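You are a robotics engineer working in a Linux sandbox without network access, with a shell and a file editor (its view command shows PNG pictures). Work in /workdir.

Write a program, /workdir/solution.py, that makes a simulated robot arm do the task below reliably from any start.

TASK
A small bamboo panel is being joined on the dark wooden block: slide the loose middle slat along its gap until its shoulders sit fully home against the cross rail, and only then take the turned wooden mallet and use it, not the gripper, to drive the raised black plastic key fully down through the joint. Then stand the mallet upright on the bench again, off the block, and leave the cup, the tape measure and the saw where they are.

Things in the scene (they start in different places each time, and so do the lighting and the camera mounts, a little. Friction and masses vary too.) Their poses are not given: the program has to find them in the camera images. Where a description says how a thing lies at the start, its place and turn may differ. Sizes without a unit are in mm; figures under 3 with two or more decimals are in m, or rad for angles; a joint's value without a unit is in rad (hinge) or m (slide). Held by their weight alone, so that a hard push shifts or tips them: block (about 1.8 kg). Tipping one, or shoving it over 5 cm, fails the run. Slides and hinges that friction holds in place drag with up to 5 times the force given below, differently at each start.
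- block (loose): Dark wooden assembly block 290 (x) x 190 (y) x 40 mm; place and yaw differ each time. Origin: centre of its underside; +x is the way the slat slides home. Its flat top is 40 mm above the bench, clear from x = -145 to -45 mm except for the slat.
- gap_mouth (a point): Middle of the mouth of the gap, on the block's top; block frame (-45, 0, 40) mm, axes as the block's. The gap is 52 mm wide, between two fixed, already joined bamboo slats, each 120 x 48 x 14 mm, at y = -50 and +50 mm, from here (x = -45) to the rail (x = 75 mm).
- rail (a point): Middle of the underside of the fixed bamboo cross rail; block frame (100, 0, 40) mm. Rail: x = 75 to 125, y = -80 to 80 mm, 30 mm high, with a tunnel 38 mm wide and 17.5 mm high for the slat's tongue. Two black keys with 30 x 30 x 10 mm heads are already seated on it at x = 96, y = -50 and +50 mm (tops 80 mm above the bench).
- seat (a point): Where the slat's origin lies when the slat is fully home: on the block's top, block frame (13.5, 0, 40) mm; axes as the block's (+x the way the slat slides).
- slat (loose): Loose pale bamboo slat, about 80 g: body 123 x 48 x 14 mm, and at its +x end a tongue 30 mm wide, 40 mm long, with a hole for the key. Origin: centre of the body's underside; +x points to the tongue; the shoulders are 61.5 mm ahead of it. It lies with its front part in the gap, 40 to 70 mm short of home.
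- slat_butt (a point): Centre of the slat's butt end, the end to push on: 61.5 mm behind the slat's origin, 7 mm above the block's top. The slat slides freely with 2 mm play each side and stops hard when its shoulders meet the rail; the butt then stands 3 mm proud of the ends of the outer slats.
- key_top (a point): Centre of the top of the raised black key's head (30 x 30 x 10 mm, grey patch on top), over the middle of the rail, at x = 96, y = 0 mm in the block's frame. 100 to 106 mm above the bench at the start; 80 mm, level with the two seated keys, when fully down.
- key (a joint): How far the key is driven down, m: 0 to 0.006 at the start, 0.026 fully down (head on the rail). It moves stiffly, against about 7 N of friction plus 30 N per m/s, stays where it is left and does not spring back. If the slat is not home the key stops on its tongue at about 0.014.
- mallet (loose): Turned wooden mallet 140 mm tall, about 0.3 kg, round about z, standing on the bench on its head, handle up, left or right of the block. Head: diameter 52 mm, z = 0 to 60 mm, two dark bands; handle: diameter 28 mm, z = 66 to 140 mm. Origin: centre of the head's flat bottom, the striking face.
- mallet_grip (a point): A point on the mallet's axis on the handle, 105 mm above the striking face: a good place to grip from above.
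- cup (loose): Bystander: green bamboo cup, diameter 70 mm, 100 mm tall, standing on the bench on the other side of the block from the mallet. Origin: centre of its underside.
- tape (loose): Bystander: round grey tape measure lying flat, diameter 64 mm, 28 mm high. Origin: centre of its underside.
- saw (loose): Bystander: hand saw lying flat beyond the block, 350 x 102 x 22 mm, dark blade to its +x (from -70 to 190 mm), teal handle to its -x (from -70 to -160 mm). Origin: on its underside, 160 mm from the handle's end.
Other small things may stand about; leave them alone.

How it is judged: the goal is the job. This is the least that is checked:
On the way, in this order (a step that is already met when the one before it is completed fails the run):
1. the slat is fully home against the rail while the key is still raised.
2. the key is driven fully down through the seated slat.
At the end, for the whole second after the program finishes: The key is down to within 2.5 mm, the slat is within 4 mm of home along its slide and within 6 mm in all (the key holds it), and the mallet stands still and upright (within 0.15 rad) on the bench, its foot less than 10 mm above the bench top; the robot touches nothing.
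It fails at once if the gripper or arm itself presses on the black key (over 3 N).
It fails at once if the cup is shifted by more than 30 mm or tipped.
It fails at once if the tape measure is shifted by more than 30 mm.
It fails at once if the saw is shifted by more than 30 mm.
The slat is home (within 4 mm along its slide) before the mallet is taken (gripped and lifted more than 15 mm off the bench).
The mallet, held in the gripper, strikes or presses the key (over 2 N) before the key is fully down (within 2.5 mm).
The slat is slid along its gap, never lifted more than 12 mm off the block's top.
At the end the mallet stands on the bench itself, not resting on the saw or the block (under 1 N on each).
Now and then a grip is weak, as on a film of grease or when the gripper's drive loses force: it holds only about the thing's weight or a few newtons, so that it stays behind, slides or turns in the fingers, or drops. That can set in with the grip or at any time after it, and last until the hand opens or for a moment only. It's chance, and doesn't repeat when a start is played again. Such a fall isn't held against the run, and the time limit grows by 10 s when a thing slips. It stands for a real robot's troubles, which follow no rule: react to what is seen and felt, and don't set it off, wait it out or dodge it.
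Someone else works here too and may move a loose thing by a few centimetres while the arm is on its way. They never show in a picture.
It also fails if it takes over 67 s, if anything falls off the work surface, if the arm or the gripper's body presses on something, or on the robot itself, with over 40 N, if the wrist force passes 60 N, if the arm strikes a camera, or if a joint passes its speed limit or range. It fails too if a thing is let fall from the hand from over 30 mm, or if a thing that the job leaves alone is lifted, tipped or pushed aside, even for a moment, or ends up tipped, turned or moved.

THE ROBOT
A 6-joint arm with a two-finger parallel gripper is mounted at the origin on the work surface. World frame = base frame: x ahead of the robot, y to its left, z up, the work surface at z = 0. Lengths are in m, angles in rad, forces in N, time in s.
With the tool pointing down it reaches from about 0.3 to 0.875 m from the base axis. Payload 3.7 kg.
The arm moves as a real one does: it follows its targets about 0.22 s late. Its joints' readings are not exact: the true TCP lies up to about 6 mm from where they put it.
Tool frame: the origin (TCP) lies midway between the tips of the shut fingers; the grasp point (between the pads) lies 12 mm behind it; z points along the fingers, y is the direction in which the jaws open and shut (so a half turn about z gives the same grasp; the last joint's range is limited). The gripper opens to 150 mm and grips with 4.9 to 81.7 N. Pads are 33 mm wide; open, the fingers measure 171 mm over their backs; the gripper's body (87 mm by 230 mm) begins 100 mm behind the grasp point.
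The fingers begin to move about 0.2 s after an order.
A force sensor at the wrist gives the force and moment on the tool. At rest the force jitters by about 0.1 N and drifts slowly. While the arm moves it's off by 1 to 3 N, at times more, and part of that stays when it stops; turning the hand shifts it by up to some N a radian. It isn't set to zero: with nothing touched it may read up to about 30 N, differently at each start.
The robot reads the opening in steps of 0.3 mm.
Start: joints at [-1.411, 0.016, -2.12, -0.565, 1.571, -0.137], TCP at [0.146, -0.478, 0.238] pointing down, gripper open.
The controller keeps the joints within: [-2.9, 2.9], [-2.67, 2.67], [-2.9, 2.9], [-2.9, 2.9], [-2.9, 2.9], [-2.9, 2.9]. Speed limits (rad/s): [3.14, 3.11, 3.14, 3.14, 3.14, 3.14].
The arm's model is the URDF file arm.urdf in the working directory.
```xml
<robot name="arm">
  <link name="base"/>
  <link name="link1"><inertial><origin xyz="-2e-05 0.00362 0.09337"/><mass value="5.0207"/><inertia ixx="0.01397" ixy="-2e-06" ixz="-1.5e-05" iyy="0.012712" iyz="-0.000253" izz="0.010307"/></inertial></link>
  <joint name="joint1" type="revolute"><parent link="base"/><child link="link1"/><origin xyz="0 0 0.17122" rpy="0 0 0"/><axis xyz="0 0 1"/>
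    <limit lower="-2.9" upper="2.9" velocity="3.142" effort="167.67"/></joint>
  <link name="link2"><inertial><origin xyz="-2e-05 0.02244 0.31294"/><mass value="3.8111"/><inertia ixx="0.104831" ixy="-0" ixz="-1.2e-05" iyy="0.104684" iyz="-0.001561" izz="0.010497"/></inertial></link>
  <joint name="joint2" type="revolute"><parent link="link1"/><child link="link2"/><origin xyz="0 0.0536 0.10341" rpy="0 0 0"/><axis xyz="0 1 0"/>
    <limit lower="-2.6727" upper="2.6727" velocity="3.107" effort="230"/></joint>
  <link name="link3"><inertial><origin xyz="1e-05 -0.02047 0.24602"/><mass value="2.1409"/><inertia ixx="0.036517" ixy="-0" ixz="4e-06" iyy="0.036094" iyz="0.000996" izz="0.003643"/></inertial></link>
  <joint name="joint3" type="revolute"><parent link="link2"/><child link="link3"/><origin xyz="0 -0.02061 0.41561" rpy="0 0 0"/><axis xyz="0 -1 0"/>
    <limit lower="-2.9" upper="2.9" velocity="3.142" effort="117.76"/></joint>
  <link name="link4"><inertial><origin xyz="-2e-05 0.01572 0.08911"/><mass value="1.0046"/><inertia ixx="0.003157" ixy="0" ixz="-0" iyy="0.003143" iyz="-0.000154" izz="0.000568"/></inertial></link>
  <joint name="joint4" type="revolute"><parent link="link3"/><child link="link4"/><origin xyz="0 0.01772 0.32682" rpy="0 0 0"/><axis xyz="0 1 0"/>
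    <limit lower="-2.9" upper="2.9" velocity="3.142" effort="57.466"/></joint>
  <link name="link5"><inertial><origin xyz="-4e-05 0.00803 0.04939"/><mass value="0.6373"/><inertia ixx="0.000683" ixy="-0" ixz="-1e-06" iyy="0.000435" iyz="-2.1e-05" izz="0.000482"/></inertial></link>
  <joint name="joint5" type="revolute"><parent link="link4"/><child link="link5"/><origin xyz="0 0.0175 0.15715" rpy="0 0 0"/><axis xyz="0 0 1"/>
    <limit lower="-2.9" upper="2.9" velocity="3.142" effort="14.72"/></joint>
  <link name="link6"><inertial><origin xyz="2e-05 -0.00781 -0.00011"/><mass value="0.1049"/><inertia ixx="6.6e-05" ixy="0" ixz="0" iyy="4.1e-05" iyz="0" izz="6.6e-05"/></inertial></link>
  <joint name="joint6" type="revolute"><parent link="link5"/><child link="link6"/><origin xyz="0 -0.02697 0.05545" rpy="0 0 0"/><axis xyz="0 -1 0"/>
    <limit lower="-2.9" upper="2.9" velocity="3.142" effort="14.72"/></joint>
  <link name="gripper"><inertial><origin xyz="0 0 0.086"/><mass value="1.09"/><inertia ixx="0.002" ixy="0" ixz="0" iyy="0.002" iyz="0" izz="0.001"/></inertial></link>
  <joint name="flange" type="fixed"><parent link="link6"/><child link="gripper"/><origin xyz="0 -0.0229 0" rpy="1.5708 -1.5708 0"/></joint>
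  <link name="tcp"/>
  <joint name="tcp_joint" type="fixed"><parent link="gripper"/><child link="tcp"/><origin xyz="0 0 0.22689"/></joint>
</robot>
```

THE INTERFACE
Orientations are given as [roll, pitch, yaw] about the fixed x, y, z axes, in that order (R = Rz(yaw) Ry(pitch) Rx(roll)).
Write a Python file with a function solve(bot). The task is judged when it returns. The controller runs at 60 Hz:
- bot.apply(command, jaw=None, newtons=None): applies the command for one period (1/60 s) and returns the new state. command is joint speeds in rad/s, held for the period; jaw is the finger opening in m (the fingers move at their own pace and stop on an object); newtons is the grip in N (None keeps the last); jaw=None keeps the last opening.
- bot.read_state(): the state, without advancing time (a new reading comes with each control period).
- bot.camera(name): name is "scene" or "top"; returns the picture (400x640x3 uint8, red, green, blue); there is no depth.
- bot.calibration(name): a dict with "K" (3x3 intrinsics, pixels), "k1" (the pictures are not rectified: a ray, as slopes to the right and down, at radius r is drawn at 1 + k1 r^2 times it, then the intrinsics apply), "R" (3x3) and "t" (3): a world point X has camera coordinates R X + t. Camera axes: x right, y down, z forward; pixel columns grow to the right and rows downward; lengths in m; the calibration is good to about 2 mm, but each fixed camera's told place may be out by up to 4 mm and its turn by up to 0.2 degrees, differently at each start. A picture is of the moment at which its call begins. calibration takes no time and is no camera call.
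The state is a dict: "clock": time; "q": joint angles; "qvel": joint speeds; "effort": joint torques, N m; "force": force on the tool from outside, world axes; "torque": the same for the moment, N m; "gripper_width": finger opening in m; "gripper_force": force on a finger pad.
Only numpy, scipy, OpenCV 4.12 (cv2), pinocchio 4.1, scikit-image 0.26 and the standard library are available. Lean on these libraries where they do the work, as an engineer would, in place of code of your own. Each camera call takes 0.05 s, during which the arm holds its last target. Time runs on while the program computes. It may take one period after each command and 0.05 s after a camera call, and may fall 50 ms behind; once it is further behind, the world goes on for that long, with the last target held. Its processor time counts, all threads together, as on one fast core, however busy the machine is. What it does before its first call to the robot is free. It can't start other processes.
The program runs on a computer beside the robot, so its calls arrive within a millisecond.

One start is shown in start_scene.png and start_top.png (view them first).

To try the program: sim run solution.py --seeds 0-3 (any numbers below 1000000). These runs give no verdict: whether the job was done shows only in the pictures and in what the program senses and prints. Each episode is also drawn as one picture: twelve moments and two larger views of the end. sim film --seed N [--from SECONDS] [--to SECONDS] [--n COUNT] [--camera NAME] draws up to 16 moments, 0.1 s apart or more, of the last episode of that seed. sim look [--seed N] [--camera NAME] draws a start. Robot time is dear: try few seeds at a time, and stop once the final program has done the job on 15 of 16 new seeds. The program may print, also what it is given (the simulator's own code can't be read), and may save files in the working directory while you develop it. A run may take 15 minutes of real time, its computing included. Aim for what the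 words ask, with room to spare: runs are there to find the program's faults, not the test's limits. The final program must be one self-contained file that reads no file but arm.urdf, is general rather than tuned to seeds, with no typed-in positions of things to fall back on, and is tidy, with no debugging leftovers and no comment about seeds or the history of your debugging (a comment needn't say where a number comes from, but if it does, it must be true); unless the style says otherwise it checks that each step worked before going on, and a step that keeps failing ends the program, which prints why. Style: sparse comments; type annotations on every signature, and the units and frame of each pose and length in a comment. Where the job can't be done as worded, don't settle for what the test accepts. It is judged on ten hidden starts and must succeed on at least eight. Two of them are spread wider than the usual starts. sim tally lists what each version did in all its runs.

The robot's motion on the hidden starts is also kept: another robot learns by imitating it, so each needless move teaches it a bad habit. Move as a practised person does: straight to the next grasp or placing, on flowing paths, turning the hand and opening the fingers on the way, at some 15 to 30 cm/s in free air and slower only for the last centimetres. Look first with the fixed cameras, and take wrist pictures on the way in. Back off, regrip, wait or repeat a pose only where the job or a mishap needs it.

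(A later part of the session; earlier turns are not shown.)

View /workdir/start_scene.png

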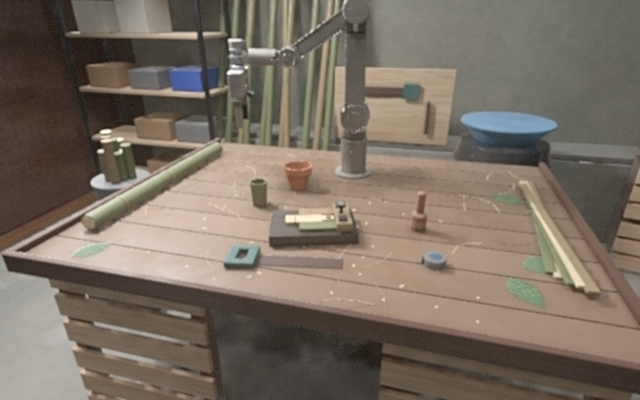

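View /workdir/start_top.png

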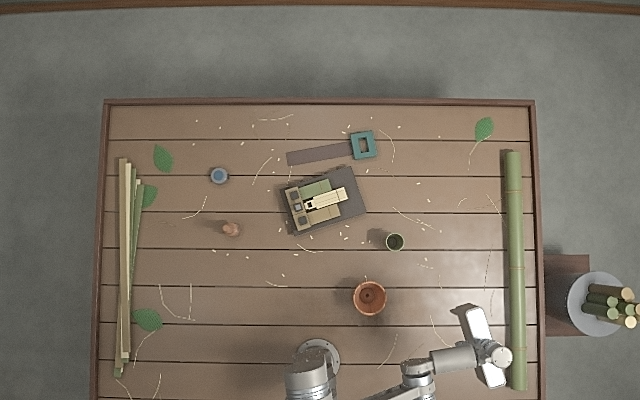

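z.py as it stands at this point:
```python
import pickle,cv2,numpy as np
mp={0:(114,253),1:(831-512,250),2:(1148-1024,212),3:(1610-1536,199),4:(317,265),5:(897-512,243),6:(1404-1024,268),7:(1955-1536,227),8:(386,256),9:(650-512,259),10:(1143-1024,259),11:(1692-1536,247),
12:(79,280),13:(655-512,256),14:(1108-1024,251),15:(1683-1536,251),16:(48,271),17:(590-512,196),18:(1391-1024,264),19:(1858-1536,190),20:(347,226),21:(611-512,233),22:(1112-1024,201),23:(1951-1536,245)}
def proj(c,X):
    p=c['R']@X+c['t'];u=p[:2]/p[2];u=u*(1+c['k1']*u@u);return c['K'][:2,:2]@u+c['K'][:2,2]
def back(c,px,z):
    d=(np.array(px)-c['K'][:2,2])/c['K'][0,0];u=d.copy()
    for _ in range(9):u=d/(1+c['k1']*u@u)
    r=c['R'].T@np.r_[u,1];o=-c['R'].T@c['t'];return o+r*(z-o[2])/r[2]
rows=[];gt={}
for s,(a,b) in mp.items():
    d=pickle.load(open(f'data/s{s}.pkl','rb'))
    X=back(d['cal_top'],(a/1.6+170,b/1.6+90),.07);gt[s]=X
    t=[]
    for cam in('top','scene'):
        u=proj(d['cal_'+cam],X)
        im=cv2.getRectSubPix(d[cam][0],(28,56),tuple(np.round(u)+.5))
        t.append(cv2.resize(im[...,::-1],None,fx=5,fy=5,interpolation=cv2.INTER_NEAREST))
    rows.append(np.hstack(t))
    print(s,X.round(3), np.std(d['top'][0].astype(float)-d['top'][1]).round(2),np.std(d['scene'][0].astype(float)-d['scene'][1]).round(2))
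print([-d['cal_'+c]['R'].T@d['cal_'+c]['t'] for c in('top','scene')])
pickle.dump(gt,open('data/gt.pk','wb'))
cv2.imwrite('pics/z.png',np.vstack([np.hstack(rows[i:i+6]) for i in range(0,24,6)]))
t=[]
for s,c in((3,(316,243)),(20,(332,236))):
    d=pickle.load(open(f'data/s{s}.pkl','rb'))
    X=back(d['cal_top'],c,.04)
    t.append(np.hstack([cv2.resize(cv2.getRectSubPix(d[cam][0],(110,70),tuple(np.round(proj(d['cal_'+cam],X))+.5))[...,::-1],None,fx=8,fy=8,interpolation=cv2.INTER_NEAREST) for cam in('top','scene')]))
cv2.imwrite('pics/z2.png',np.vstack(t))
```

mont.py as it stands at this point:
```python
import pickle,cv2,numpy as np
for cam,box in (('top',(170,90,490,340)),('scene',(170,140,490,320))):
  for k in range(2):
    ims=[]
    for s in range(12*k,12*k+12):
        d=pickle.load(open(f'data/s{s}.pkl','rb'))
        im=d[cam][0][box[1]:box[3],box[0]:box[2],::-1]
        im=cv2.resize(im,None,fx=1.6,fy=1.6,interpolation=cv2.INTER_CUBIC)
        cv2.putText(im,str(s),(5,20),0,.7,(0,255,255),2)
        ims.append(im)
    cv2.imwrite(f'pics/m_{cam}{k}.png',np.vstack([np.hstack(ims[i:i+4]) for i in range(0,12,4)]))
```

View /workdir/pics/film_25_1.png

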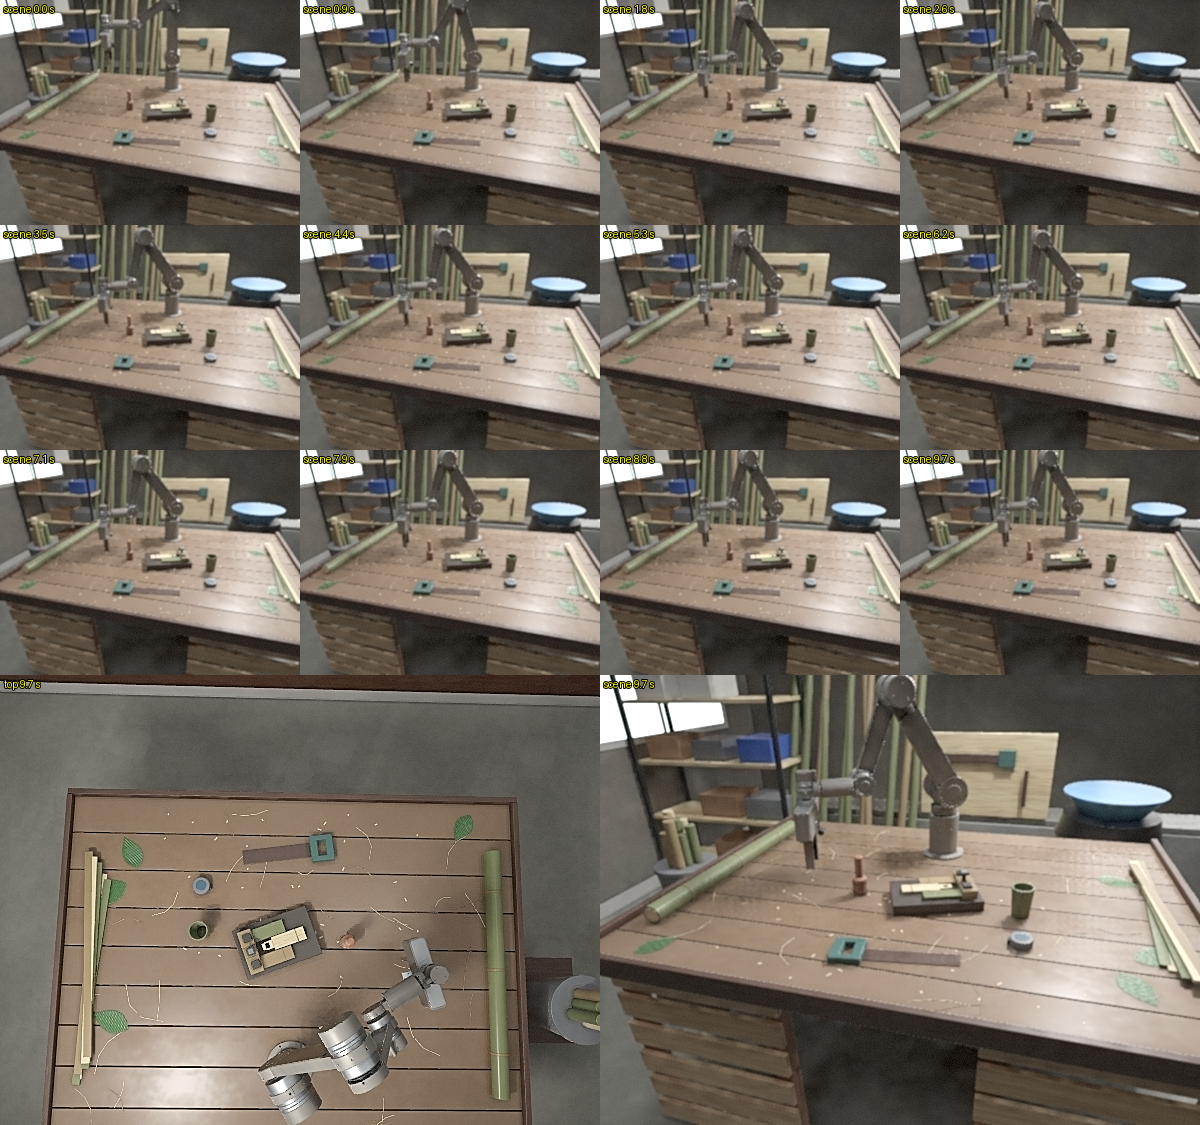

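```bash
cd /workdir; cat > p1.py <<'E'
"""Slide the loose slat home, press the key down with the mallet, and stand the mallet back on the bench.

Lengths are in m, angles in rad, forces in N and times in s. Positions, directions and rotations are
in the world (robot base) frame unless a comment names another frame. Pixels are (column, row).
"""
from __future__ import annotations

from collections import deque
from dataclasses import dataclass
from functools import cached_property
from typing import Any, Callable, Sequence

import cv2
import numpy as np
import pinocchio as pin
from scipy.optimize import least_squares
from skimage.feature import peak_local_max

cv2.setNumThreads(1)
Array = np.ndarray

UP = np.array([0.0, 0.0, 1.0])
AREA_X, AREA_Y = (0.15, 0.95), (-0.66, 0.66)  # m, world: the part of the bench that is searched

# Panel, m, block frame.
BLOCK_HALF = np.array([0.145, 0.095])
BLOCK_TOP, SLAT_TOP, RAIL_TOP = 0.040, 0.054, 0.070
BUTT_HOME_X = -0.048
KEY_X, KEY_RAISED_TOP, KEY_DOWN_TOP = 0.096, 0.106, 0.080

# Mallet, m, mallet frame: (height above the striking face, radius) for the head and for the handle.
MALLET_PARTS = (np.array([[0.0, 0.022], [0.005, 0.026], [0.055, 0.026], [0.064, 0.016]]),
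                np.array([[0.060, 0.014], [0.136, 0.014], [0.140, 0.011]]))
MALLET_HEIGHT, HEAD_RADIUS, HEAD_MIDDLE, HANDLE_WIDTH = 0.140, 0.026, 0.030, 0.028


class StepFailed(Exception):
    """A step cannot be completed; the message says why."""


def unit(vector: Array) -> Array:
    return vector / np.linalg.norm(vector)


def heading(yaw: float) -> Array:
    return np.array([np.cos(yaw), np.sin(yaw), 0.0])


def at_height(point: Array, z: float) -> Array:
    return np.array([point[0], point[1], z])


def flat_grid(xs: Array, ys: Array, z: float = 0.0) -> Array:
    x, y = np.meshgrid(xs, ys, indexing="ij")
    return np.stack([x, y, np.full_like(x, z)], axis=-1)


def sample(image: Array, pixels: Array) -> Array:
    rows = pixels.reshape(-1, pixels.shape[-2], 2).astype(np.float32)
    values = cv2.remap(image, rows, None, cv2.INTER_LINEAR, borderMode=cv2.BORDER_REPLICATE)
    return values.reshape(pixels.shape[:-1])


def blur(image: Array, sigma: float) -> Array:
    return cv2.GaussianBlur(image, (0, 0), sigma)


# ---------------------------------------------------------------- cameras

class Camera:
    def __init__(self, calibration: dict[str, Any]) -> None:
        self.K, self.k1 = np.array(calibration["K"]), float(calibration["k1"])
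        self.R, self.t = np.array(calibration["R"]), np.array(calibration["t"])  # world to camera, m

    def project(self, points: Array) -> Array:
        """Pixels of world points (m)."""
        local = points @ self.R.T + self.t
        slope = local[..., :2] / local[..., 2:]
        slope = slope * (1.0 + self.k1 * np.sum(slope ** 2, axis=-1, keepdims=True))
        return slope @ self.K[:2, :2].T + self.K[:2, 2]


class View:
    """One picture and the colour measures taken from it."""

    def __init__(self, camera: Camera, image: Array) -> None:
        self.camera, self.image = camera, image.astype(np.float32)

    def read(self, measure: Array, points: Array) -> Array:
        return sample(measure, self.camera.project(points))

    @cached_property
    def yellowness(self) -> Array:
        return blur(self.image @ np.float32([0.2, 0.8, -1.0]), 0.6)

    @cached_property
    def redness(self) -> Array:
        """Log of red over green, less that of the bench round about."""
        level = np.log(blur(self.image, 0.7) + 6.0)
        ratio = level[..., 0] - level[..., 1]
        ratio -= np.median(self.read(ratio, flat_grid(np.linspace(*AREA_X, 40), np.linspace(*AREA_Y, 40))))
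        coarse = np.ascontiguousarray(ratio[2::4, 2::4])
        bench = np.zeros_like(coarse)
        for _ in range(3):
            plain = (np.abs(coarse - bench) < 0.035).astype(np.float32)
            bench = blur(coarse * plain, 4.0) / (blur(plain, 4.0) + 0.01)
        return ratio - cv2.resize(bench, ratio.shape[::-1])

    @cached_property
    def uncovered(self) -> Array:
        """0 where a pixel is neither bench nor mallet in colour, so that it might hide the mallet."""
        other = ((self.redness < -0.06) | (self.redness > 0.30)).astype(np.uint8)
        patch = np.ones((3, 3), np.uint8)
        return 1.0 - cv2.dilate(cv2.erode(other, patch), patch, iterations=2).astype(np.float32)


def reconcile(top: View, scene: View) -> None:
    """Shift both calibrations so that they agree on the bench's markings, which averages their errors."""
    cell, margin = 0.003, 8  # m, cells
    grid = flat_grid(np.arange(0.25, 0.85, cell), np.arange(-0.5, 0.5, cell))
    markings = []
    for view in (top, scene):
        plan = np.log(view.read(np.ascontiguousarray(view.image[..., 1]), grid) + 6.0)
        flat = cv2.erode(view.read(view.uncovered, grid), np.ones((11, 11), np.uint8))
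        markings.append(np.clip(plan - blur(plan, 3.0), -0.15, 0.15) * flat)
    match = cv2.matchTemplate(markings[1], markings[0][margin:-margin, margin:-margin], cv2.TM_CCORR)
    match = cv2.resize(match, None, fx=9, fy=9, interpolation=cv2.INTER_CUBIC)
    peak = np.array(np.unravel_index(match.argmax(), match.shape))
    gap = np.append((peak - len(match) // 2) * cell / 9, 0.0)  # m, world: scene less top
    if np.abs(gap).max() < (margin - 1) * cell:
        top_share = np.array([0.35, 0.55, 0.0])  # the slanted camera is the poorer one along x
        top.camera.t = top.camera.t - top.camera.R @ (top_share * gap)
        scene.camera.t = scene.camera.t + scene.camera.R @ ((1.0 - top_share) * gap)


# ---------------------------------------------------------------- finding the block and the slat

@dataclass
class Block:
    origin: Array  # m, world: centre of the underside
    yaw: float  # rad, about world z
    seen: float = 0.0  # share of the panel's edges found in the picture

    @property
    def axes(self) -> Array:
        return pin.exp3(self.yaw * UP)

    def to_world(self, local: Array | Sequence[float]) -> Array:
        return np.asarray(local) @ self.axes.T + self.origin

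    def to_local(self, point: Array) -> Array:
        return (point - self.origin) @ self.axes


def panel_edges() -> tuple[Array, Array]:
    """Points (m, block frame) on the edges of the fixed bamboo, and normals from bamboo to dark."""
    edges = [((0.125, -0.08), (0.125, 0.08), RAIL_TOP, (1, 0))]
    for side in (-1, 1):
        edges += [((0.075, side * 0.080), (0.125, side * 0.080), RAIL_TOP, (0, side)),
                  ((-0.045, side * 0.074), (0.075, side * 0.074), SLAT_TOP, (0, side)),
                  ((-0.045, side * 0.028), (-0.045, side * 0.074), SLAT_TOP, (-1, 0))]
        for way in (-1, 1):
            x, y = KEY_X + way * 0.015, side * 0.05 + way * 0.015
            edges += [((x, side * 0.035), (x, side * 0.065), KEY_DOWN_TOP, (-way, 0)),
                      ((KEY_X - 0.015, y), (KEY_X + 0.015, y), KEY_DOWN_TOP, (0, -way))]
    points, normals = [], []
    for start, end, z, normal in edges:
        count = round(np.linalg.norm(np.subtract(end, start)) / 0.006)
        for x, y in np.linspace(start, end, count + 1)[1:-1]:
            points.append((x, y, z))
            normals.append((*normal, 0.0))
    return np.array(points), np.array(normals)


EDGE_POINTS, EDGE_NORMALS = panel_edges()


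def steepest_fall(profiles: Array, places: Array) -> tuple[Array, Array]:
    """Place (m) and size of the sharpest drop in each profile; `places` are 1 mm apart."""
    fall = profiles[..., :-6] - profiles[..., 6:]
    return places[3:-3][fall.argmax(axis=-1)], fall.max(axis=-1)


def match_block(top: View, near: Array, yaws: Array) -> Block:
    """Best pose of the panel's edges within 8 cm of `near` (m, world), at one of `yaws`, then refined."""
    cell, half, reach = 0.004, 40, 20  # m, cells, cells
    steps = np.arange(-half - reach, half + reach + 1) * cell
    plan = top.read(top.yellowness, flat_grid(near[0] + steps, near[1] + steps, RAIL_TOP))
    slope = np.stack(np.gradient(blur(plan, 0.7)), axis=-1)
    slope /= np.linalg.norm(slope, axis=-1, keepdims=True) + 4.0
    best, block = -np.inf, Block(near, 0.0)
    for yaw in yaws:
        axes = pin.exp3(yaw * UP)
        cells = np.rint((EDGE_POINTS @ axes.T)[:, :2] / cell).astype(int) + half
        template = np.zeros((2 * half + 1, 2 * half + 1, 2), np.float32)
        template[cells[:, 0], cells[:, 1]] = -(EDGE_NORMALS @ axes.T)[:, :2]
        _, score, _, (column, row) = cv2.minMaxLoc(cv2.matchTemplate(slope, template, cv2.TM_CCORR))
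        if score > best:
            best, block = score, Block(at_height(near[:2] + (np.array([row, column]) - reach) * cell, 0.0), yaw)

    across = np.arange(-9, 10) * 0.001
    for _ in range(2):
        points, normals = block.to_world(EDGE_POINTS), EDGE_NORMALS @ block.axes.T
        profiles = top.read(top.yellowness, points[:, None] + normals[:, None] * across[:, None])
        offset, contrast = steepest_fall(profiles, across)
        clear = contrast > 7.0
        effect = np.column_stack([normals[:, :2], np.cross(points - block.origin, normals)[:, 2]])
        fit = least_squares(lambda move: clear * (effect @ move - offset) * 1e3, np.zeros(3), loss="soft_l1")
        seen = float(np.mean(clear & (np.abs(fit.fun) < 2.5)))
        block = Block(block.origin + at_height(fit.x, 0.0), block.yaw + fit.x[2], seen)
    return block


def find_block(top: View) -> Block:
    grid = flat_grid(np.arange(*AREA_X, 0.005), np.arange(*AREA_Y, 0.005), SLAT_TOP)
    foreign = blur(1.0 - top.read(top.uncovered, grid), 12.0)
    for row, column in peak_local_max(foreign, min_distance=10, num_peaks=4):
        block = match_block(top, grid[row, column], np.arange(-np.pi, np.pi, 0.06))
        if block.seen > 0.6:
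            return block
    raise StepFailed("the block is not to be seen")


def find_butt(top: View, block: Block) -> float | None:
    """x of the slat's butt end (m, block frame), or None if it is hidden."""
    xs = np.arange(-0.030, -0.141, -0.001)
    strip = block.to_world(flat_grid(xs, np.linspace(-0.016, 0.016, 9), SLAT_TOP))
    x, contrast = steepest_fall(top.read(top.yellowness, strip).mean(axis=1), xs)
    return float(x) if contrast > 8.0 else None


# ---------------------------------------------------------------- finding the mallet

@dataclass
class Mallet:
    foot: Array  # m, world: centre of the striking face
    axis: Array  # unit vector, world: from the head to the handle
    score: float = 0.0  # agreement with the pictures, at best 1

    def point(self, height: float) -> Array:
        return self.foot + height * self.axis

    def moved(self, offset: Array) -> Mallet:
        return Mallet(self.foot + offset, self.axis)


class MalletPatch:
    """The pixels round a supposed mallet in one view, for comparing with its outline."""

    def __init__(self, view: View, mallet: Mallet, margin: int) -> None:
        self.camera = view.camera
        ends = view.camera.project(np.array([mallet.foot, mallet.point(MALLET_HEIGHT)]))
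        low, high = ends.min(axis=0).astype(int) - margin, ends.max(axis=0).astype(int) + margin + 1
        self.pixels = np.stack(np.meshgrid(np.arange(low[0], high[0]), np.arange(low[1], high[1])), axis=-1)
        self.red = np.clip(sample(view.redness, self.pixels) / 0.10, 0.0, 1.0)
        self.weight = sample(view.uncovered, self.pixels)

    def silhouette(self, mallet: Mallet) -> Array:
        centre = mallet.point(MALLET_HEIGHT / 2)
        scale = (self.camera.project(centre + 0.001 * np.eye(3)) - self.camera.project(centre)) / 0.001
        along = mallet.axis @ scale
        angles = np.arctan2(along[1], along[0]) + np.arange(16) * np.pi / 8
        normals = np.array([np.cos(angles), np.sin(angles)])
        girth = np.sqrt(np.maximum(np.sum((scale @ normals) ** 2, axis=0) - (along @ normals) ** 2, 0.0))
        extent = normals.T @ self.pixels.reshape(-1, 2).T
        outside = np.inf
        for part in MALLET_PARTS:
            rims = self.camera.project(mallet.foot + part[:, :1] * mallet.axis) @ normals + part[:, 1:] * girth
            outside = np.minimum(outside, (extent - rims.max(axis=0)[:, None]).max(axis=0))
        return (0.5 - 0.5 * np.tanh(outside / 1.2)).reshape(self.red.shape)

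    def misfit(self, mallet: Mallet) -> Array:
        return (self.weight * (self.silhouette(mallet) - self.red)).ravel()

    def agreement(self, mallet: Mallet) -> float:
        return float(np.sum(contrast_template(self.silhouette(mallet)) * self.red * self.weight))


def contrast_template(silhouette: Array) -> Array:
    """Weights that give the mean inside a silhouette less the mean in a band round it."""
    inside = silhouette.astype(np.float32)
    band = cv2.dilate(inside, np.ones((9, 9), np.uint8)) - inside
    return inside / inside.sum() - band / band.sum()


def shift_mallet(views: Sequence[View], mallet: Mallet, offsets: Array) -> Mallet:
    """The mallet moved by whichever of `offsets` (m, world) fits the pictures best."""
    centre, total = mallet.point(MALLET_HEIGHT / 2), np.zeros(len(offsets))
    for view in views:
        shifts = view.camera.project(centre + offsets) - view.camera.project(centre)
        reach = int(np.abs(shifts).max()) + 2
        wide = MalletPatch(view, mallet, 14 + reach)
        template = contrast_template(MalletPatch(view, mallet, 14).silhouette(mallet))
        total += sample(cv2.matchTemplate(wide.red * wide.weight, template, cv2.TM_CCORR), shifts + reach)
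    return Mallet(mallet.foot + offsets[total.argmax()], mallet.axis, total.max() / len(views))


def fit_mallet(views: Sequence[View], guess: Mallet, slides: Array, may_tilt: bool = False) -> Mallet:
    """Refine a pose along the directions `slides` (rows, world), and in tilt if allowed."""
    patches = [MalletPatch(view, guess, 14) for view in views]
    sideways = np.linalg.svd(guess.axis[None])[2][1:] if may_tilt else np.zeros((0, 3))

    def pose(change: Array) -> Mallet:
        axis = unit(guess.axis + 0.02 * change[len(slides):] @ sideways)
        return Mallet(guess.point(HEAD_MIDDLE) + 0.001 * change[:len(slides)] @ slides - HEAD_MIDDLE * axis, axis)

    def misfit(change: Array) -> Array:
        return np.concatenate([patch.misfit(pose(change)) for patch in patches] + [0.03 * change])

    start = np.zeros(len(slides) + len(sideways))
    mallet = pose(least_squares(misfit, start, x_scale=5.0, ftol=2e-3, max_nfev=15 if may_tilt else 5).x)
    mallet.score = float(np.mean([patch.agreement(mallet) for patch in patches]))
    return mallet


def match_standing(views: Sequence[View], near: Array, reach: float) -> Mallet:
    """The upright mallet whose foot is within `reach` (m) of `near` (m, world) and level with it."""
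    steps = np.arange(-reach, reach + 0.001, 0.003)
    guess = shift_mallet(views, Mallet(near, UP), flat_grid(steps, steps).reshape(-1, 3))
    return fit_mallet(views, guess, np.eye(3)[:2])


def red_spots(top: View) -> list[Array]:
    """Places (m, world) where the top view has a patch of the colour and size of the mallet's head."""
    grid = flat_grid(np.arange(*AREA_X, 0.004), np.arange(*AREA_Y, 0.004), 0.05)
    red = np.clip(top.read(top.redness * top.uncovered, grid) / 0.10, 0.0, 1.0)
    peaks = peak_local_max(blur(red, 3.5) - blur(red, 10.0), min_distance=10, threshold_abs=0.15, num_peaks=4)
    return [grid[row, column] for row, column in peaks]


def find_standing(top: View, scene: View) -> Mallet | None:
    found = [match_standing([top, scene], at_height(spot, 0.0), 0.015) for spot in red_spots(top)]
    return max(found, key=lambda mallet: mallet.score, default=None)
E
cat > t1.py <<'E'
import os; os.environ['OPENBLAS_NUM_THREADS']='1'
from p1 import *
import pickle,time
np.set_printoptions(suppress=True,precision=1,linewidth=200)
gt=pickle.load(open('data/gt.pk','rb'));ims=[]
for s in range(24):
    d=pickle.load(open(f'data/s{s}.pkl','rb'));T=[time.process_time()]
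    top,sc=[View(Camera(d['cal_'+c]),d[c][0]) for c in('top','scene')]
    reconcile(top,sc);T.append(time.process_time());b=find_block(top);bx=find_butt(top,b);T.append(time.process_time())
    m=find_standing(top,sc);T.append(time.process_time())
    al=[round(match_standing([top,sc],at_height(p,0),.015).score,2) for p in red_spots(top)]
    t=time.process_time();a=match_standing([top],m.foot,.06);c=match_standing([sc],m.foot,.06);t=time.process_time()-t
    pt=[MalletPatch(v,m,14) for v in(top,sc)]
    lv=[np.percentile(sample(v.redness,p.pixels)[p.silhouette(m)>.8],[10,50,95])*100 for v,p in zip((top,sc),pt)]
    print(s,b.origin[:2]*1e3,round(np.degrees(b.yaw),1),round(b.seen,2),round((BUTT_HOME_X-bx)*1e3),'|',(m.foot-gt[s])[:2]*1e3,al,(a.foot-c.foot)[:2]*1e3,round(a.score,2),round(c.score,2),*lv,(np.diff(T)*1e3).astype(int),int(t*1e3))
    g=b.to_world(flat_grid(np.arange(-.16,.16,.001),np.arange(-.11,.11,.001),.06))
    im=cv2.remap(top.image,top.camera.project(g).astype(np.float32),None,cv2.INTER_CUBIC).clip(0,255).astype(np.uint8)[...,::-1].copy()
    for p in list(EDGE_POINTS)+[(bx,0,0)]:cv2.circle(im,(round(p[1]*1e3+110),round(p[0]*1e3+160)),1,(0,0,255),-1)
    ims.append(im)
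cv2.imwrite('pics/z.png',np.vstack([np.hstack(ims[i:i+8]) for i in(0,8,16)]))
E
python3 t1.py
```

View /workdir/pics/z.png

```text
0 [ 515.  -102.4] 67.5 0.81 47 | [-0.7  3.9] [0.68, 0.28] [-7.2 -0.8] 0.69 0.68 [ 9.5 13.8 24.8] [ 6.2 12.4 16.3] [ 70 186  26] 11
1 [445.5  59.5] 110.4 0.9 62 | [ 5.1 -5.7] [0.62] [-9.5 -8.1] 0.6 0.67 [ 5.9 10.1 15.4] [ 6.4 14.  21.5] [ 37 193  19] 8
2 [608.9  31.1] 71.0 0.66 53 | [0.3 5.2] [0.63, 0.28, 0.16] [-7.4 -3.3] 0.69 0.6 [ 8.6 14.2 29.1] [ 5.7 10.5 20.4] [ 33 202  30] 8
3 [435.4  12.7] 93.8 0.61 69 | [3.  5.4] [0.55] [-14.4  -0.6] 0.62 0.5 [ 5.4 11.  20.6] [ 3.1  7.  12.2] [ 34 178  20] 12
Traceback (most recent call last):
  File "/workdir/t1.py", line 9, in <module>
    reconcile(top,sc);T.append(time.process_time());b=find_block(top);bx=find_butt(top,b);T.append(time.process_time())
                                                      ~~~~~~~~~~^^^^^
  File "/workdir/p1.py", line 221, in find_block
    raise StepFailed("the block is not to be seen")
p1.StepFailed: the block is not to be seen
```

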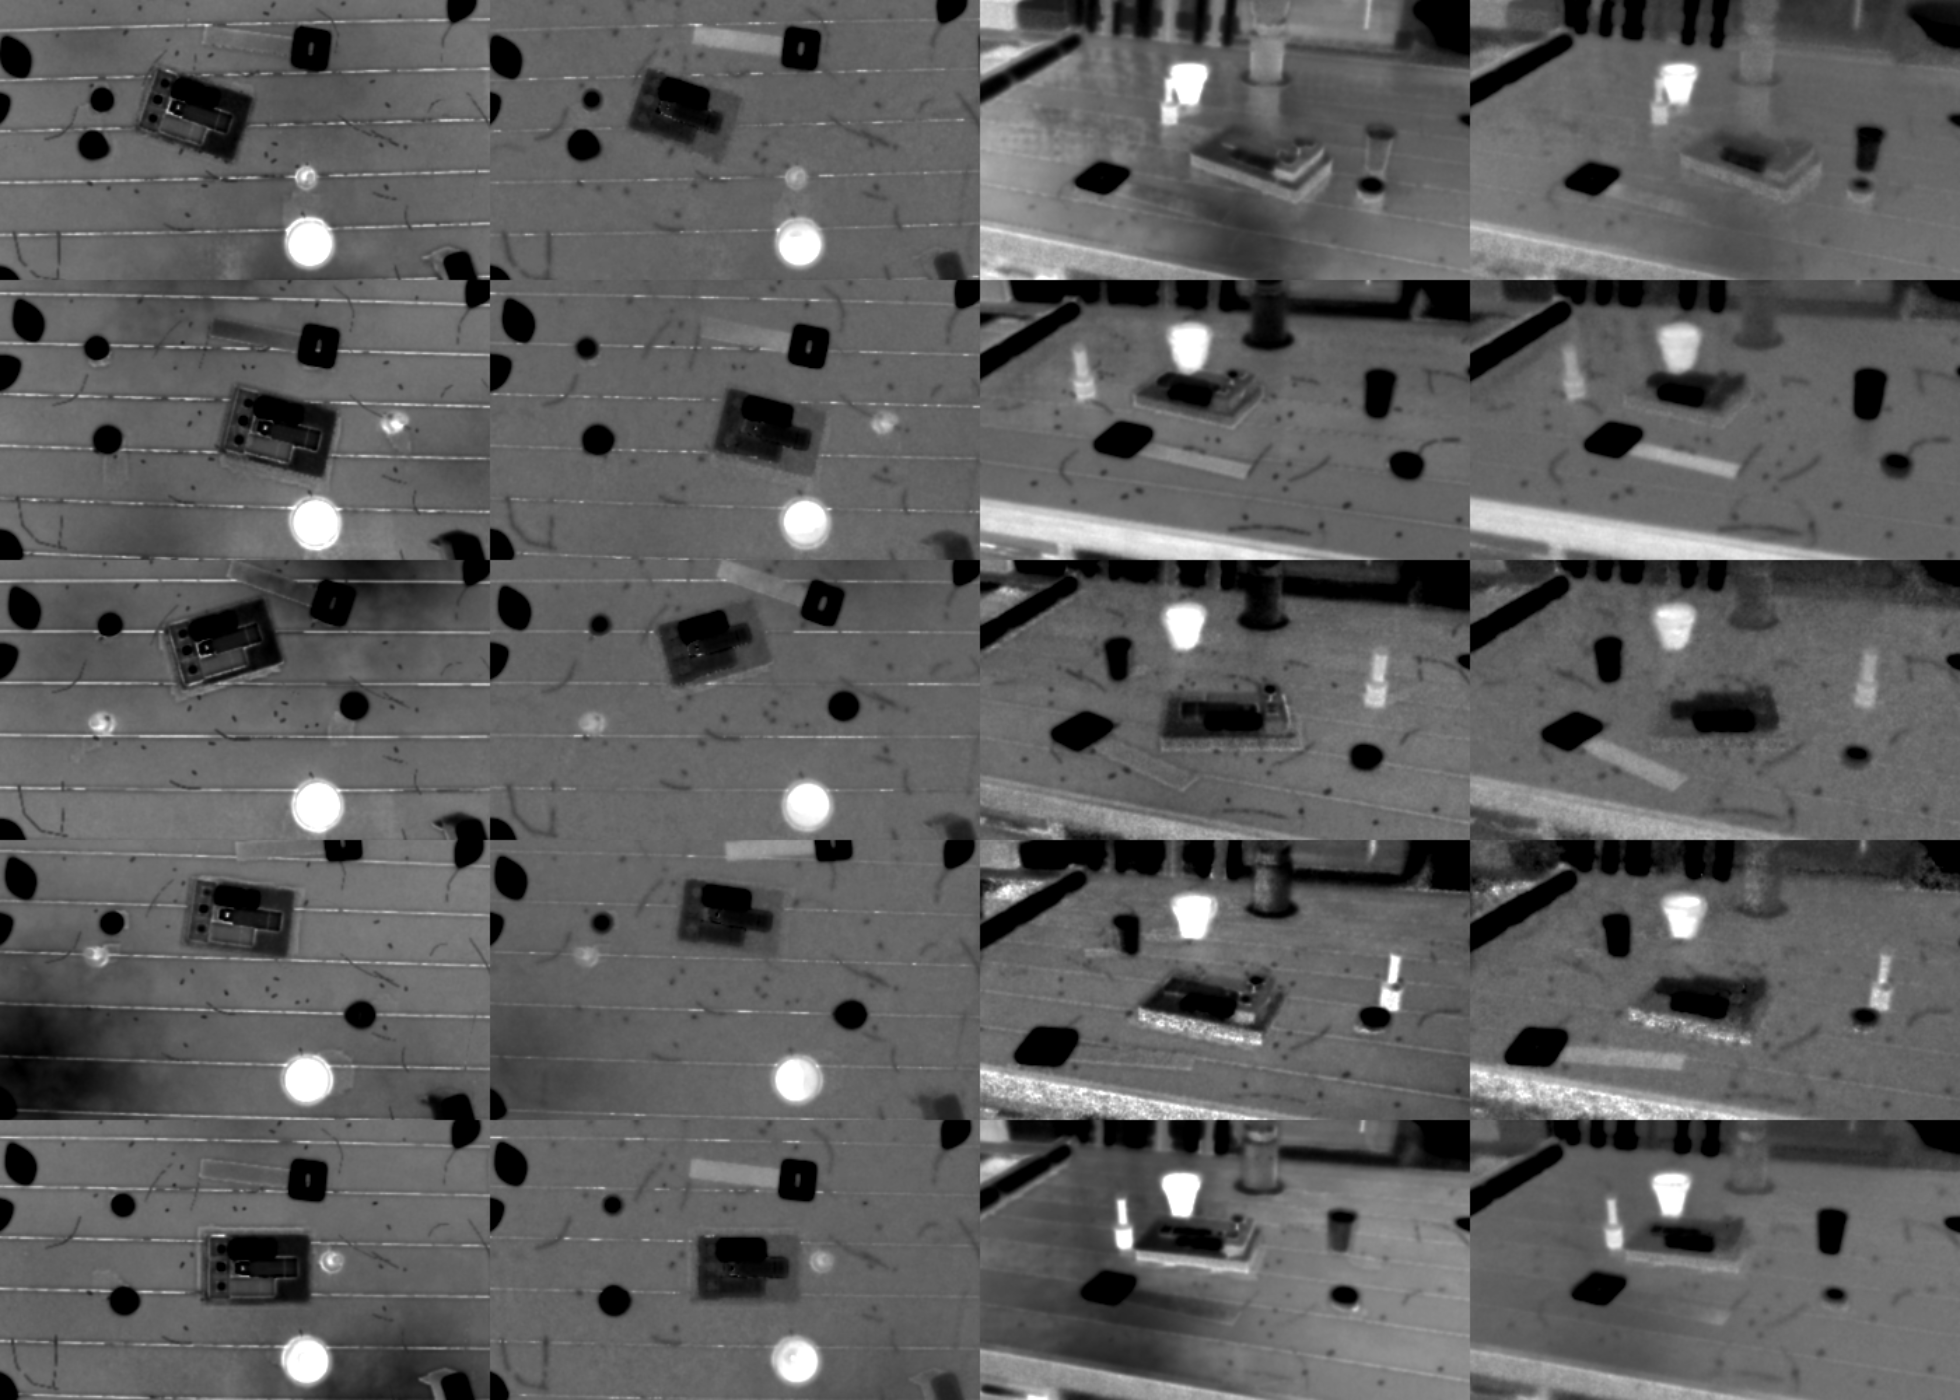

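```bash
cd /workdir; sed -i 's/block.seen > 0.6/block.seen > 0.4/' p1.py; sed -i 's/^    print(s,b.origin/    print(s,top.camera.R.T@(d["cal_top"]["t"]-top.camera.t)*1e3\/[.35,.55,1],b.origin/' t1.py
cat >> t1.py <<'E'
ims=[]
for s in range(12):
    d=pickle.load(open(f'data/s{s}.pkl','rb'))
    top,sc=[View(Camera(d['cal_'+c]),d[c][0]) for c in('top','scene')];reconcile(top,sc);m=find_standing(top,sc)
    for v in(top,sc):
        p=MalletPatch(v,m,14);a=sample(v.redness,p.pixels)*900+80
        im=np.dstack([a,a,a]).clip(0,255).astype(np.uint8);im[p.weight<.5,0]=255
        im=cv2.resize(im,None,fx=6,fy=6,interpolation=0)
        c,_=cv2.findContours((cv2.resize(p.silhouette(m),None,fx=6,fy=6)>.5).astype(np.uint8),0,1);cv2.drawContours(im,c,-1,(0,0,255))
        o=np.zeros((420,230,3),np.uint8);im=im[:420,:230];o[:len(im),:im.shape[1]]=im;ims.append(o)
cv2.imwrite('pics/z2.png',np.vstack([np.hstack(ims[i:i+8]) for i in(0,8,16)]))
E
python3 t1.py
```

View /workdir/pics/z.png

View /workdir/pics/z2.png

```text
0 [-2.7 -2.7  0. ] [ 515.  -102.4] 67.5 0.81 47 | [-0.7  3.9] [0.68, 0.28] [-7.2 -0.8] 0.69 0.68 [ 9.5 13.8 24.8] [ 6.2 12.4 16.3] [ 75 178  28] 10
1 [11.  -4.7  0. ] [445.5  59.5] 110.4 0.9 62 | [ 5.1 -5.7] [0.62] [-9.5 -8.1] 0.6 0.67 [ 5.9 10.1 15.4] [ 6.4 14.  21.5] [ 37 182  18] 7
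2 [-7.  -1.3  0. ] [608.9  31.1] 71.0 0.66 53 | [0.3 5.2] [0.63, 0.28, 0.16] [-7.4 -3.3] 0.69 0.6 [ 8.6 14.2 29.1] [ 5.7 10.5 20.4] [ 34 193  36] 8
3 [ 2.3  2.3 -0. ] [435.4  12.7] 93.8 0.61 69 | [3.  5.4] [0.55] [-14.4  -0.6] 0.62 0.5 [ 5.4 11.  20.6] [ 3.1  7.  12.2] [ 30 192  18] 12
4 [-8.7 -7.3  0. ] [594.2 102.2] 70.8 0.49 52 | [-4.8 -1.8] [0.51, 0.36] [ 7.9 -6.7] 0.61 0.43 [ 5.   8.9 17.9] [ 8.6 13.  17.5] [ 28 177  20] 8
5 [-1.7 -4.7  0. ] [435.9  16.6] 79.8 0.77 68 | [-2.2 -6.7] [0.55] [-9.7 -7.3] 0.5 0.61 [ 4.6  7.8 10.8] [ 5.4  9.8 17.2] [ 26 190  16] 10
Traceback (most recent call last):
  File "/workdir/t1.py", line 15, in <module>
    print(s,top.camera.R.T@(d["cal_top"]["t"]-top.camera.t)*1e3/[.35,.55,1],b.origin[:2]*1e3,round(np.degrees(b.yaw),1),round(b.seen,2),round((BUTT_HOME_X-bx)*1e3),'|',(m.foot-gt[s])[:2]*1e3,al,(a.foot-c.foot)[:2]*1e3,round(a.score,2),round(c.score,2),*lv,(np.diff(T)*1e3).astype(int),int(t*1e3))
                                                                                                                                               ~~~~~~~~~~~^~~
TypeError: unsupported operand type(s) for -: 'float' and 'NoneType'
```

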